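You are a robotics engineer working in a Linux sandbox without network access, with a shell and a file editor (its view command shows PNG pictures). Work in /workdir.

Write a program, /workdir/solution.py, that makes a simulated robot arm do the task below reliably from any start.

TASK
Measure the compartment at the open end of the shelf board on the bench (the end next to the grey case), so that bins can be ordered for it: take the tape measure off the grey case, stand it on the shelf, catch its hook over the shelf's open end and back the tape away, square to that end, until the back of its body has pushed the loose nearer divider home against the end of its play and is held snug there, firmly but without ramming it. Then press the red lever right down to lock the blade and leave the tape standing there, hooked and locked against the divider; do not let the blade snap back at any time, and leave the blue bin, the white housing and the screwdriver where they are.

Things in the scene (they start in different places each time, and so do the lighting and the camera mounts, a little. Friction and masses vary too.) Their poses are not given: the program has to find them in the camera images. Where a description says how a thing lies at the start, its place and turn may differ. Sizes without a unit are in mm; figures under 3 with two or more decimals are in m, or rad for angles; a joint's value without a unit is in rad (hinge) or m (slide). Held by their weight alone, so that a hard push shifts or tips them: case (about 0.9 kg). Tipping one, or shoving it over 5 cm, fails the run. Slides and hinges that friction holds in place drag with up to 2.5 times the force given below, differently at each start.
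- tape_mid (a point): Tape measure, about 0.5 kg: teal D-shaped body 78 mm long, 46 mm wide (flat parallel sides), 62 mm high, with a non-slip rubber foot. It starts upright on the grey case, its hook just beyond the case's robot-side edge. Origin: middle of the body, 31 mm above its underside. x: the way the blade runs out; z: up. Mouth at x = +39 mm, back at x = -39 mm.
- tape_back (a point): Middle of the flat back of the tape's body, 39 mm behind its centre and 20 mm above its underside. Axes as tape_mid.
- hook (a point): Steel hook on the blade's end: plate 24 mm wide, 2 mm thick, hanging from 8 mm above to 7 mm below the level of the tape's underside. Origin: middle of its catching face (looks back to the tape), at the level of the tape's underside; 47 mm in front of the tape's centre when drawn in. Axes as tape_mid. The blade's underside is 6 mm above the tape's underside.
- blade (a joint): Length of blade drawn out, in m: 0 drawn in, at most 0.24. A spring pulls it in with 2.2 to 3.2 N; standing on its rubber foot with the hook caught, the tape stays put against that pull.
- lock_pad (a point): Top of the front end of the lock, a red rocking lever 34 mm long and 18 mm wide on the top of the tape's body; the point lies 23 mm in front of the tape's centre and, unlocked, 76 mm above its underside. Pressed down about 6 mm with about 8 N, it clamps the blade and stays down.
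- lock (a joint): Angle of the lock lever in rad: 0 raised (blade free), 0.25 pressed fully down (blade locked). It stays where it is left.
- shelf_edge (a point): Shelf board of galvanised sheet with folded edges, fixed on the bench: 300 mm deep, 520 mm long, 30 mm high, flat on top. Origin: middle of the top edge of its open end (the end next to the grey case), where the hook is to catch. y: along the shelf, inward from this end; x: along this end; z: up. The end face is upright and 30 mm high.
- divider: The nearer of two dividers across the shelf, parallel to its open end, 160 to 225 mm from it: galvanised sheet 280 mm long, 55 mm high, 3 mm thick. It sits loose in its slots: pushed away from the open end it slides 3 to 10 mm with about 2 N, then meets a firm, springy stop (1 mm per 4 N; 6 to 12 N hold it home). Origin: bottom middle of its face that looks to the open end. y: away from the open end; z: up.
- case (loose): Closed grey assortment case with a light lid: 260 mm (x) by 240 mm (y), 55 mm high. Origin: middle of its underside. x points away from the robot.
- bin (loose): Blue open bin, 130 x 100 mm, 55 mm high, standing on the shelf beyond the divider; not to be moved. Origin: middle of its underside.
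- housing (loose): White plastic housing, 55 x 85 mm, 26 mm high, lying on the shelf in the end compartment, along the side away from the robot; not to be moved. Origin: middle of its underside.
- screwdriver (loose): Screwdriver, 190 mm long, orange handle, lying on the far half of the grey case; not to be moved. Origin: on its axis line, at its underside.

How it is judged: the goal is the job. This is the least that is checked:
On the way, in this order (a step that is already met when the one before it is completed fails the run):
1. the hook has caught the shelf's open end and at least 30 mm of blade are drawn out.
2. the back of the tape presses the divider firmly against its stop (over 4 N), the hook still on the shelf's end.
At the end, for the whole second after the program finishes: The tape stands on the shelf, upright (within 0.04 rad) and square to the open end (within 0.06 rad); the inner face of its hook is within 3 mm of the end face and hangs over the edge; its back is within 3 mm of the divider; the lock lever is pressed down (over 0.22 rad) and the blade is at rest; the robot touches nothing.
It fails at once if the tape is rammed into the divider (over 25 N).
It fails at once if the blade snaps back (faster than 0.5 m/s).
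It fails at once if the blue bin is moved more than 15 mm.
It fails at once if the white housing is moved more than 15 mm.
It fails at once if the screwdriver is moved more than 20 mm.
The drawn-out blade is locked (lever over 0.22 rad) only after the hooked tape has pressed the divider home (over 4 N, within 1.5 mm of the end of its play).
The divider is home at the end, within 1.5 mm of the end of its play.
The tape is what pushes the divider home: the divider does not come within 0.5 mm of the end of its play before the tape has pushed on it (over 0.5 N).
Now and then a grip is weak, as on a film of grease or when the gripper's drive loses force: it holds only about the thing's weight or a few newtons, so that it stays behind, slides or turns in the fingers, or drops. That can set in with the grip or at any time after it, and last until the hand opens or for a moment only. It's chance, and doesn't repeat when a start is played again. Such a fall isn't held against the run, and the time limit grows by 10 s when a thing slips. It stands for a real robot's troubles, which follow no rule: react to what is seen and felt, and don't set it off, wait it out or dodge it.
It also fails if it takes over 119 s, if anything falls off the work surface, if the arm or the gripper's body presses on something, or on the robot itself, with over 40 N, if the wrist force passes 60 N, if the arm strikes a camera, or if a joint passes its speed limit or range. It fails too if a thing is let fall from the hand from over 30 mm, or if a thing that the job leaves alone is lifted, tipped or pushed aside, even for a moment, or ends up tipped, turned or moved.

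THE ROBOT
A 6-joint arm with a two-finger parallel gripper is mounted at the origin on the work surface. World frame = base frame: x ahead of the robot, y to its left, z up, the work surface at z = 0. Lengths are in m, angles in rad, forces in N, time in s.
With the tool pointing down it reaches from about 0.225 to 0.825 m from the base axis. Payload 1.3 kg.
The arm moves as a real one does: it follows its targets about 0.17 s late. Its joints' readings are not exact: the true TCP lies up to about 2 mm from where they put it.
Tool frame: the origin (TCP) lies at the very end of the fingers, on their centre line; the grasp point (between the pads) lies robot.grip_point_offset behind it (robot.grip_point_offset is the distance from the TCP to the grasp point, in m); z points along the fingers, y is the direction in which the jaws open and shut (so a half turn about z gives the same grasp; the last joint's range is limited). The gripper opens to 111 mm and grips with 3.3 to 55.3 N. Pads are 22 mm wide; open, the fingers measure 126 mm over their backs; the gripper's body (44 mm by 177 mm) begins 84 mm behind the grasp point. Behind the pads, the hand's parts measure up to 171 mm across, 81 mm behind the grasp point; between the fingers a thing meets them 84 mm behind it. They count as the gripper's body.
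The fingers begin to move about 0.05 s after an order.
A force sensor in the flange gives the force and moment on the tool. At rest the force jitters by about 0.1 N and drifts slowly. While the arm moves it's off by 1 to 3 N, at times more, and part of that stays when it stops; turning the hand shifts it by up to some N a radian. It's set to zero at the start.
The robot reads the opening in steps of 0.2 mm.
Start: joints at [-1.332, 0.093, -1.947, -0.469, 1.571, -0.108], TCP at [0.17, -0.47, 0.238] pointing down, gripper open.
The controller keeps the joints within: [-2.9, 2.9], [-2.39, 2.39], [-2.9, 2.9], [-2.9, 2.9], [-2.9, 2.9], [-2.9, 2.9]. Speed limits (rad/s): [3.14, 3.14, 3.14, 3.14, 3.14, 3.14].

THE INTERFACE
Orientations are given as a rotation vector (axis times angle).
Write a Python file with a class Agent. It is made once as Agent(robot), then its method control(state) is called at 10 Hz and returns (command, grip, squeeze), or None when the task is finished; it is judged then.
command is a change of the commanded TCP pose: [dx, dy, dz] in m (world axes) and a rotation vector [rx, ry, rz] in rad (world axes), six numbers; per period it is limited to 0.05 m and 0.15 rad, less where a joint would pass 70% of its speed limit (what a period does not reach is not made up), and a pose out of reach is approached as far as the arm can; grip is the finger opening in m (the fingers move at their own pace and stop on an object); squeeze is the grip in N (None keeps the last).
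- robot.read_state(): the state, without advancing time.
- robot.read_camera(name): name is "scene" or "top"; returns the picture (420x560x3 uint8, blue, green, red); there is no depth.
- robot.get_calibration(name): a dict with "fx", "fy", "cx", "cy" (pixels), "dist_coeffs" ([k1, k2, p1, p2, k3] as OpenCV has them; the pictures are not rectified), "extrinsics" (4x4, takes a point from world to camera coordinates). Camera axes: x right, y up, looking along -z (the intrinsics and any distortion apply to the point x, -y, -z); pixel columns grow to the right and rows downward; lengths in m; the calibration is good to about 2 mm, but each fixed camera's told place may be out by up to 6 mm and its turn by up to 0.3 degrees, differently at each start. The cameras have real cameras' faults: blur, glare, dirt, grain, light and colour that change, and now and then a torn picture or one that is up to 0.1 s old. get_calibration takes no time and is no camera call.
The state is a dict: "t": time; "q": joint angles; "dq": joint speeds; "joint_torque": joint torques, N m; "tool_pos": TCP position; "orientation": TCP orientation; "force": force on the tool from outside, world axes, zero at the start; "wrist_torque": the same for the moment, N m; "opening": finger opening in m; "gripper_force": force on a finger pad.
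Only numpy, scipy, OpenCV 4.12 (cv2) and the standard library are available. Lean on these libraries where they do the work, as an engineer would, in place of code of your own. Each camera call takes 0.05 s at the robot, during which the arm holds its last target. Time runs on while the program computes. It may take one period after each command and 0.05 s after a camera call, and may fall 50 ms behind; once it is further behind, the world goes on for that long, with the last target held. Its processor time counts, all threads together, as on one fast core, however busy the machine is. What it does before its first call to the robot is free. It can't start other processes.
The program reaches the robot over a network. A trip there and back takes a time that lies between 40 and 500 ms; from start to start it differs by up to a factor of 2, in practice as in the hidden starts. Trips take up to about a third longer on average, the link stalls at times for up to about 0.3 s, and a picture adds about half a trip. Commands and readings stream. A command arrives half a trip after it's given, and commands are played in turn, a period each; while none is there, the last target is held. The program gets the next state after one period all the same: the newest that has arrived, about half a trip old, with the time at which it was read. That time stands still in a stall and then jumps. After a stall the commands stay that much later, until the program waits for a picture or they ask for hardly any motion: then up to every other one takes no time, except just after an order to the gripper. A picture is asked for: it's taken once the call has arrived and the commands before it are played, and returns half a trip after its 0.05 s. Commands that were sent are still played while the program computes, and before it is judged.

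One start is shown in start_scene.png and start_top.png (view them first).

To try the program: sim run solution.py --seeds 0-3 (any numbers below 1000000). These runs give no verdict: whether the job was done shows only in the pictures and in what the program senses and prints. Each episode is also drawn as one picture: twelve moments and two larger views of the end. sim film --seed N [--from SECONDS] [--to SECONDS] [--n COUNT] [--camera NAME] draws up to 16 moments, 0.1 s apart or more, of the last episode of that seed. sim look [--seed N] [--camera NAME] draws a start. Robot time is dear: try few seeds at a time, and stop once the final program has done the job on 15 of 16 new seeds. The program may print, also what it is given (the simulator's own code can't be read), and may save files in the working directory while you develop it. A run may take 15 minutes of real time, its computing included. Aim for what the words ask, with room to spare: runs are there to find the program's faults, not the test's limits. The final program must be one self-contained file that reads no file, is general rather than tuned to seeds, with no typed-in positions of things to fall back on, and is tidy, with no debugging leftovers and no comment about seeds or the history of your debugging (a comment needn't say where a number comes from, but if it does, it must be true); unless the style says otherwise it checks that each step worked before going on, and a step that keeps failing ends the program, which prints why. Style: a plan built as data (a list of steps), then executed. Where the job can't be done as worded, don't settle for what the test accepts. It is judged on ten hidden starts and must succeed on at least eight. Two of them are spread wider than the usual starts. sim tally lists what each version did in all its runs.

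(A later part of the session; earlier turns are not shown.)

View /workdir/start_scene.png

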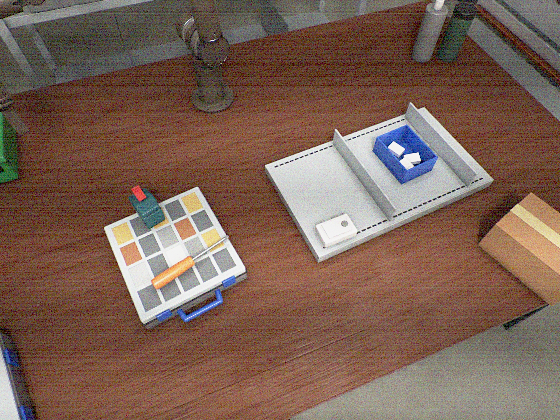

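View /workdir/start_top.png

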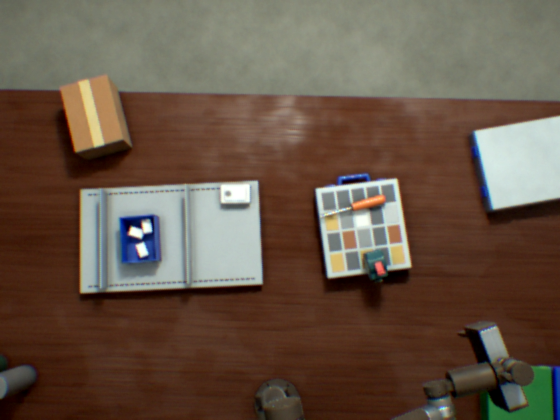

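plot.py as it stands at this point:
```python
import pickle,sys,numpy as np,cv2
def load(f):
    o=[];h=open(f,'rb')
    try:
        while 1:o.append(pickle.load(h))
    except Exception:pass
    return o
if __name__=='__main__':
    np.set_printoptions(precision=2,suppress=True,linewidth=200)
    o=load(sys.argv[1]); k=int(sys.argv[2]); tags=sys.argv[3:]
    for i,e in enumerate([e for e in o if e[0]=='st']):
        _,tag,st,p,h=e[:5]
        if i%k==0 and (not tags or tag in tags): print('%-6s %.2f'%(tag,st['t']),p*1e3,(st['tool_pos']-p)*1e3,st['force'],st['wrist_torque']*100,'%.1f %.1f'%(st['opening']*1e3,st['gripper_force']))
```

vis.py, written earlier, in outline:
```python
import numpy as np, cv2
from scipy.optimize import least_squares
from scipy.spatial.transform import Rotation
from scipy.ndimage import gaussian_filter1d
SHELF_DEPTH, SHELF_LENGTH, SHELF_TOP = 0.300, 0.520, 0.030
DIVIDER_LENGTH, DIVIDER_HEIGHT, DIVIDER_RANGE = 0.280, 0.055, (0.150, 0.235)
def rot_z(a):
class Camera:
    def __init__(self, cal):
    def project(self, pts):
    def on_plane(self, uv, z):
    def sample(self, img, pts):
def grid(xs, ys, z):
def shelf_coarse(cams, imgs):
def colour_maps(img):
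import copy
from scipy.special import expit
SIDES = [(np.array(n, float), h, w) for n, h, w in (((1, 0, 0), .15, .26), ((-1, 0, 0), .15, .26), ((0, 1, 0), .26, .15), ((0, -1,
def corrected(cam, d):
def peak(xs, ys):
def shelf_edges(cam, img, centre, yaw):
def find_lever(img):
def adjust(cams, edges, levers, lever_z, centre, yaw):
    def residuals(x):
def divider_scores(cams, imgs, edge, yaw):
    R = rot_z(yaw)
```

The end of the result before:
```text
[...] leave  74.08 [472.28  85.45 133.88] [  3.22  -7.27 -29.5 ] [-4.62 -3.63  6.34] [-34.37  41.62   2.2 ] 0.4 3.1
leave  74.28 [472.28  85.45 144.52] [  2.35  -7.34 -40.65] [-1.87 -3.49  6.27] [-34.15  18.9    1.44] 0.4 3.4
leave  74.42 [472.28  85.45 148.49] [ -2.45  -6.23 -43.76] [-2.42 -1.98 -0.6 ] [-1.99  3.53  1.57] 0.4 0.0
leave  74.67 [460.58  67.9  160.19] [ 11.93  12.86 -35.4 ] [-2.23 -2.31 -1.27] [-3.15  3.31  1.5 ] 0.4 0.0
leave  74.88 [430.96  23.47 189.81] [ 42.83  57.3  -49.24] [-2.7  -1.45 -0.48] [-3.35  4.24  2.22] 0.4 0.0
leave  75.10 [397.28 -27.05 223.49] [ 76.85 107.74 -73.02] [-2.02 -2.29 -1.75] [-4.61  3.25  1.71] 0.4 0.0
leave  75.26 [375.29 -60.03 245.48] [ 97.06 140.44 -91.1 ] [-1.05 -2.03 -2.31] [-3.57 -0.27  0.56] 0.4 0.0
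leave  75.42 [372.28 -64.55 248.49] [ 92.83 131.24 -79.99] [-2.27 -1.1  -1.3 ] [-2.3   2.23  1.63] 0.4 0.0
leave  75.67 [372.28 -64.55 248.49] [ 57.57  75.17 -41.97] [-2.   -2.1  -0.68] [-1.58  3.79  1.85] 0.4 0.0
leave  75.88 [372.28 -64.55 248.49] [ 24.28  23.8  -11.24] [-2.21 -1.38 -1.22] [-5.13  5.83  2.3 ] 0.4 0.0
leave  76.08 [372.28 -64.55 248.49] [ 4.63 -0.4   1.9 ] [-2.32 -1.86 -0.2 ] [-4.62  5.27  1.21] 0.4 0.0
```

View /workdir/pics/film_24_3.png

```bash
cd /workdir; python3 plot.py log/e1860.pkl 2 push | head -40
cat > pv.py <<'E'
import sys,cv2,numpy as np
from plot import load
from vis import Camera
o=load(sys.argv[1]); info=[e for e in o if e[0]=='info'][0][1]
cams={}
for n,v in info['cams'].items(): c=Camera.__new__(Camera); c.__dict__=v; cams[n]=c
ims=[]
for e in o:
    if e[0]!='pic':continue
    p=e[3]['tool_pos'] if e[1]!='leave' else last; last=p
    r=[]
    for n in cams:
        u,v=cams[n].project(p+[0,-.03,0]).astype(int); im=cv2.getRectSubPix(e[2][n],(130,100),(float(u),float(v)))
        r.append(cv2.resize(im,None,fx=3.8,fy=3.8,interpolation=cv2.INTER_CUBIC))
    im=np.hstack(r); cv2.putText(im,e[1],(5,20),0,.7,(0,255,255),2); ims.append(im)
if len(ims)%2: ims.append(ims[0]*0)
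cv2.imwrite('v.png',np.vstack([np.hstack(ims[i:i+2]) for i in range(0,len(ims),2)]))
E
python3 pv.py log/e1860.pkl
```

View /workdir/v.png

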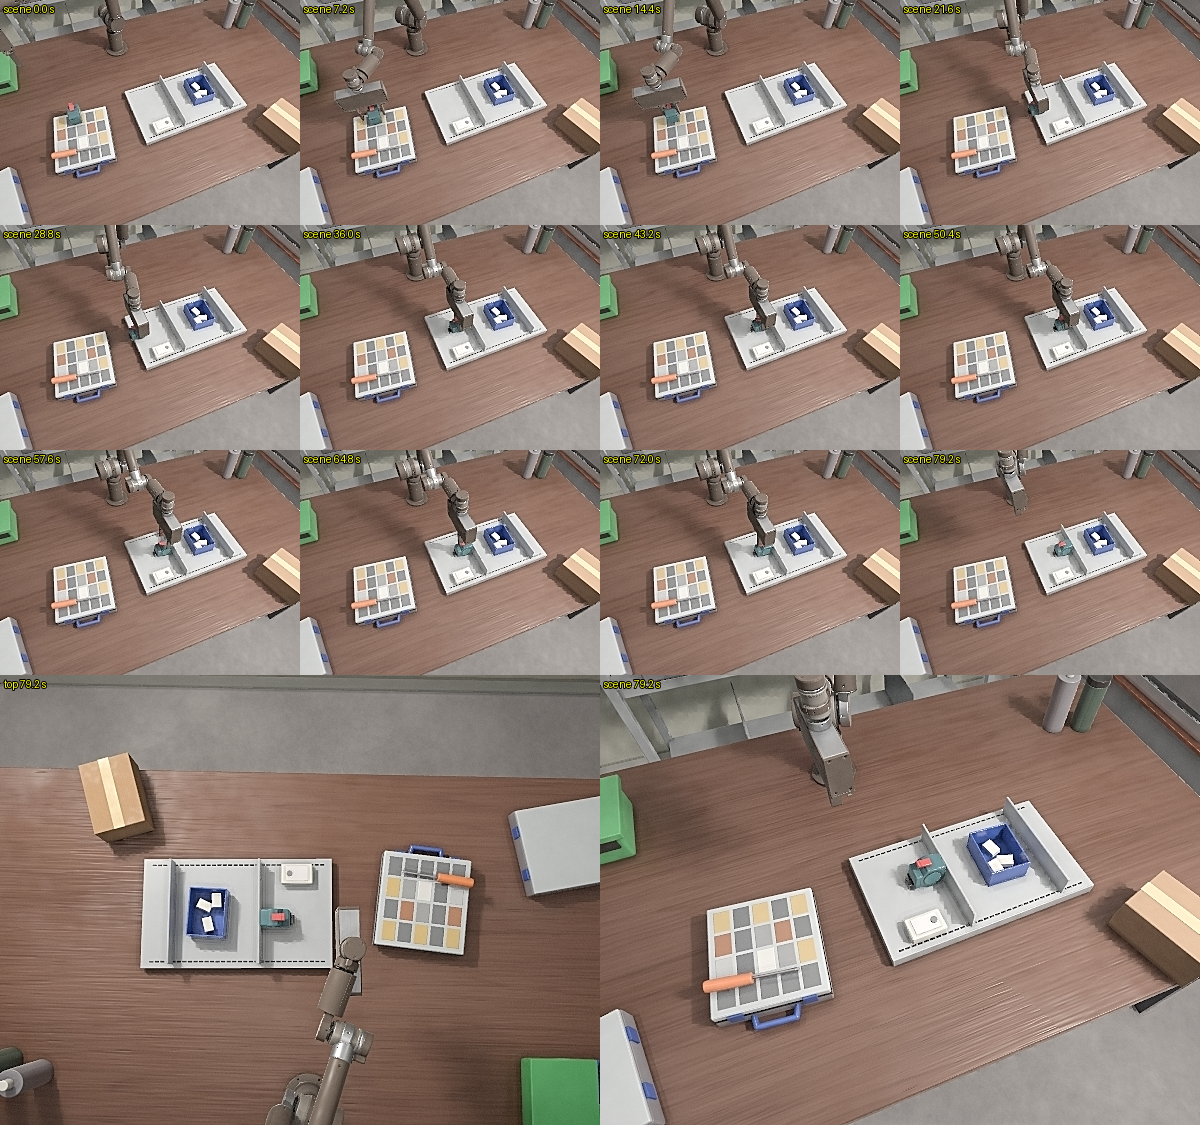

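```text
push   36.95 [472.46  79.09  47.69] [ 2.05 -5.05  4.78] [-2.38 -2.68 -5.65] [-12.11  -0.15   2.15] 45.7 45.0
push   37.25 [472.45  79.53  47.69] [ 2.07 -5.49  4.79] [-2.38 -2.71 -5.34] [-13.1   -0.53   2.44] 45.7 45.0
push   37.38 [472.44  79.97  47.69] [ 2.08 -5.93  4.79] [-2.37 -2.76 -5.37] [-12.34  -0.28   2.41] 45.7 45.0
push   37.67 [472.42  80.41  47.69] [ 1.98 -6.01  4.76] [-2.31 -3.31 -5.59] [-16.8    1.34   1.97] 45.7 45.0
push   37.88 [472.41  80.85  47.69] [ 1.92 -5.89  4.77] [-2.63 -3.34 -5.4 ] [-16.78   2.1    1.42] 45.7 45.0
push   38.08 [472.4   81.29  47.69] [ 1.87 -5.89  4.77] [-2.8  -2.72 -5.47] [-16.76   2.63   2.63] 45.7 45.0
push   38.24 [472.39  81.73  47.69] [ 1.82 -5.96  4.77] [-2.65 -3.59 -5.51] [-17.84  -0.31   2.01] 45.7 45.0
push   38.48 [472.37  82.17  47.69] [ 1.69 -5.57  4.39] [-1.41 -2.92 -5.05] [-12.76  -9.12   3.53] 45.7 45.0
push   38.62 [472.36  82.61  47.69] [ 1.72 -5.91  4.38] [-2.23 -2.96 -5.08] [-15.52   0.41   1.45] 45.7 45.0
push   38.87 [472.35  83.05  47.69] [ 1.71 -5.84  4.41] [-2.16 -2.97 -5.6 ] [-14.7    2.18   1.31] 45.7 45.0
push   39.01 [472.33  83.49  47.69] [ 1.72 -5.91  4.43] [-2.35 -2.73 -5.61] [-10.69   2.09   1.37] 45.7 45.0
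push   39.23 [472.32  83.93  47.69] [ 1.73 -5.82  4.46] [-2.25 -2.33 -5.57] [-7.43  2.6   1.22] 45.7 45.0
push   39.46 [472.31  84.37  47.69] [ 1.74 -5.77  4.49] [-1.86 -2.08 -5.85] [-4.28  2.22  1.16] 45.7 45.0
push   39.67 [472.29  84.81  47.69] [ 1.81 -5.86  4.57] [-2.23 -2.18 -5.31] [-3.26  2.61  0.73] 45.7 45.0
push   39.84 [472.28  85.25  47.69] [ 1.87 -5.98  4.62] [-2.35 -2.3  -5.34] [-3.43  2.51  1.6 ] 45.7 45.0
push   40.02 [472.27  85.69  47.69] [ 1.9  -6.11  4.66] [-2.78 -2.93 -5.22] [-3.93  3.12  1.4 ] 45.7 45.0
push   40.27 [472.26  86.13  47.69] [ 1.75 -6.01  4.59] [-2.47 -2.41 -5.78] [-4.1   3.04  1.71] 45.7 45.0
push   40.44 [472.24  86.57  47.69] [ 1.7  -6.07  4.6 ] [-2.27 -2.68 -6.19] [-4.86  4.4   1.58] 45.7 45.0
push   40.62 [472.23  87.01  47.69] [ 1.67 -6.17  4.62] [-2.54 -2.82 -5.87] [-4.32  2.9   1.45] 45.7 45.0
push   40.87 [472.22  87.45  47.69] [ 2.14 -6.07  4.92] [-3.05 -2.21 -5.62] [-4.39  3.94  2.44] 45.7 45.0
push   41.07 [472.2   87.89  47.69] [ 2.08 -5.92  4.96] [-2.71 -2.35 -5.83] [-3.97  3.31  2.19] 45.7 45.0
push   41.15 [472.19  88.33  47.69] [ 2.04 -6.17  4.94] [-2.86 -2.6  -5.94] [-4.31  4.59  1.97] 45.7 45.0
push   41.42 [472.18  88.77  47.69] [ 1.85 -6.13  4.46] [-2.04 -2.98 -6.47] [-5.35  1.07  1.26] 45.7 45.0
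push   41.67 [472.16  89.21  47.69] [ 1.77 -6.03  4.46] [-2.06 -2.13 -6.1 ] [-4.37  2.75  1.89] 45.7 45.0
push   41.88 [472.15  89.65  47.69] [ 1.68 -6.05  4.44] [-2.37 -2.53 -5.71] [-4.69  3.43  0.98] 45.7 45.0
push   41.99 [472.14  90.09  47.69] [ 2.08 -6.19  4.71] [-2.57 -2.52 -5.46] [-4.45  3.21  2.06] 45.7 45.0
push   42.27 [472.13  90.53  47.69] [ 2.07 -6.04  4.73] [-2.37 -3.04 -6.1 ] [-5.59  2.93  1.99] 45.7 45.0
push   42.47 [472.11  90.97  47.69] [ 1.94 -6.05  4.68] [-2.27 -2.29 -6.73] [-4.42  3.4   2.23] 45.7 45.0
push   42.67 [472.1   91.41  47.69] [ 1.85 -6.03  4.67] [-2.35 -1.89 -5.9 ] [-4.38  3.63  1.12] 45.7 45.0
push   42.88 [472.09  91.85  47.69] [ 1.82 -6.03  4.69] [-2.19 -2.16 -6.64] [-4.47  2.09  1.38] 45.7 45.0
push   43.08 [472.07  92.29  47.69] [ 1.75 -6.04  4.69] [-2.55 -2.11 -6.48] [-4.25  2.32  1.74] 45.7 45.0
push   43.22 [472.06  92.73  47.69] [ 2.11 -6.14  4.94] [-2.3  -2.41 -5.37] [-3.46  1.97  1.38] 45.7 45.0
push   43.48 [472.05  93.17  47.69] [ 2.15 -6.02  5.  ] [-2.49 -2.31 -5.58] [-3.82  2.53  1.79] 45.7 45.0
push   43.67 [472.04  93.61  47.69] [ 1.82 -6.08  4.43] [-2.72 -3.   -6.16] [-6.03  5.14  1.7 ] 45.7 45.0
push   43.79 [472.02  94.04  47.69] [ 1.83 -6.21  4.44] [-2.98 -2.34 -5.6 ] [-3.45  3.8   2.16] 45.7 45.0
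push   44.02 [472.01  94.48  47.69] [ 1.81 -6.11  4.5 ] [-2.31 -2.04 -5.87] [-3.27  2.29  2.04] 45.7 45.0
push   44.17 [472.    94.92  47.69] [ 1.75 -6.25  4.49] [-2.35 -1.91 -6.14] [-4.48  2.47  1.77] 45.7 45.0
push   44.41 [471.98  95.36  47.69] [ 1.64 -6.18  4.47] [-2.88 -2.08 -6.08] [-4.95  3.9   1.76] 45.7 45.0
push   44.63 [471.97  95.8   47.69] [ 2.12 -6.07  4.78] [-2.37 -1.9  -6.27] [-3.73  3.75  1.44] 45.7 45.0
push   44.84 [471.96  96.24  47.69] [ 1.99 -6.07  4.75] [-2.54 -2.12 -6.33] [-3.71  3.7   1.8 ] 45.7 45.0
```

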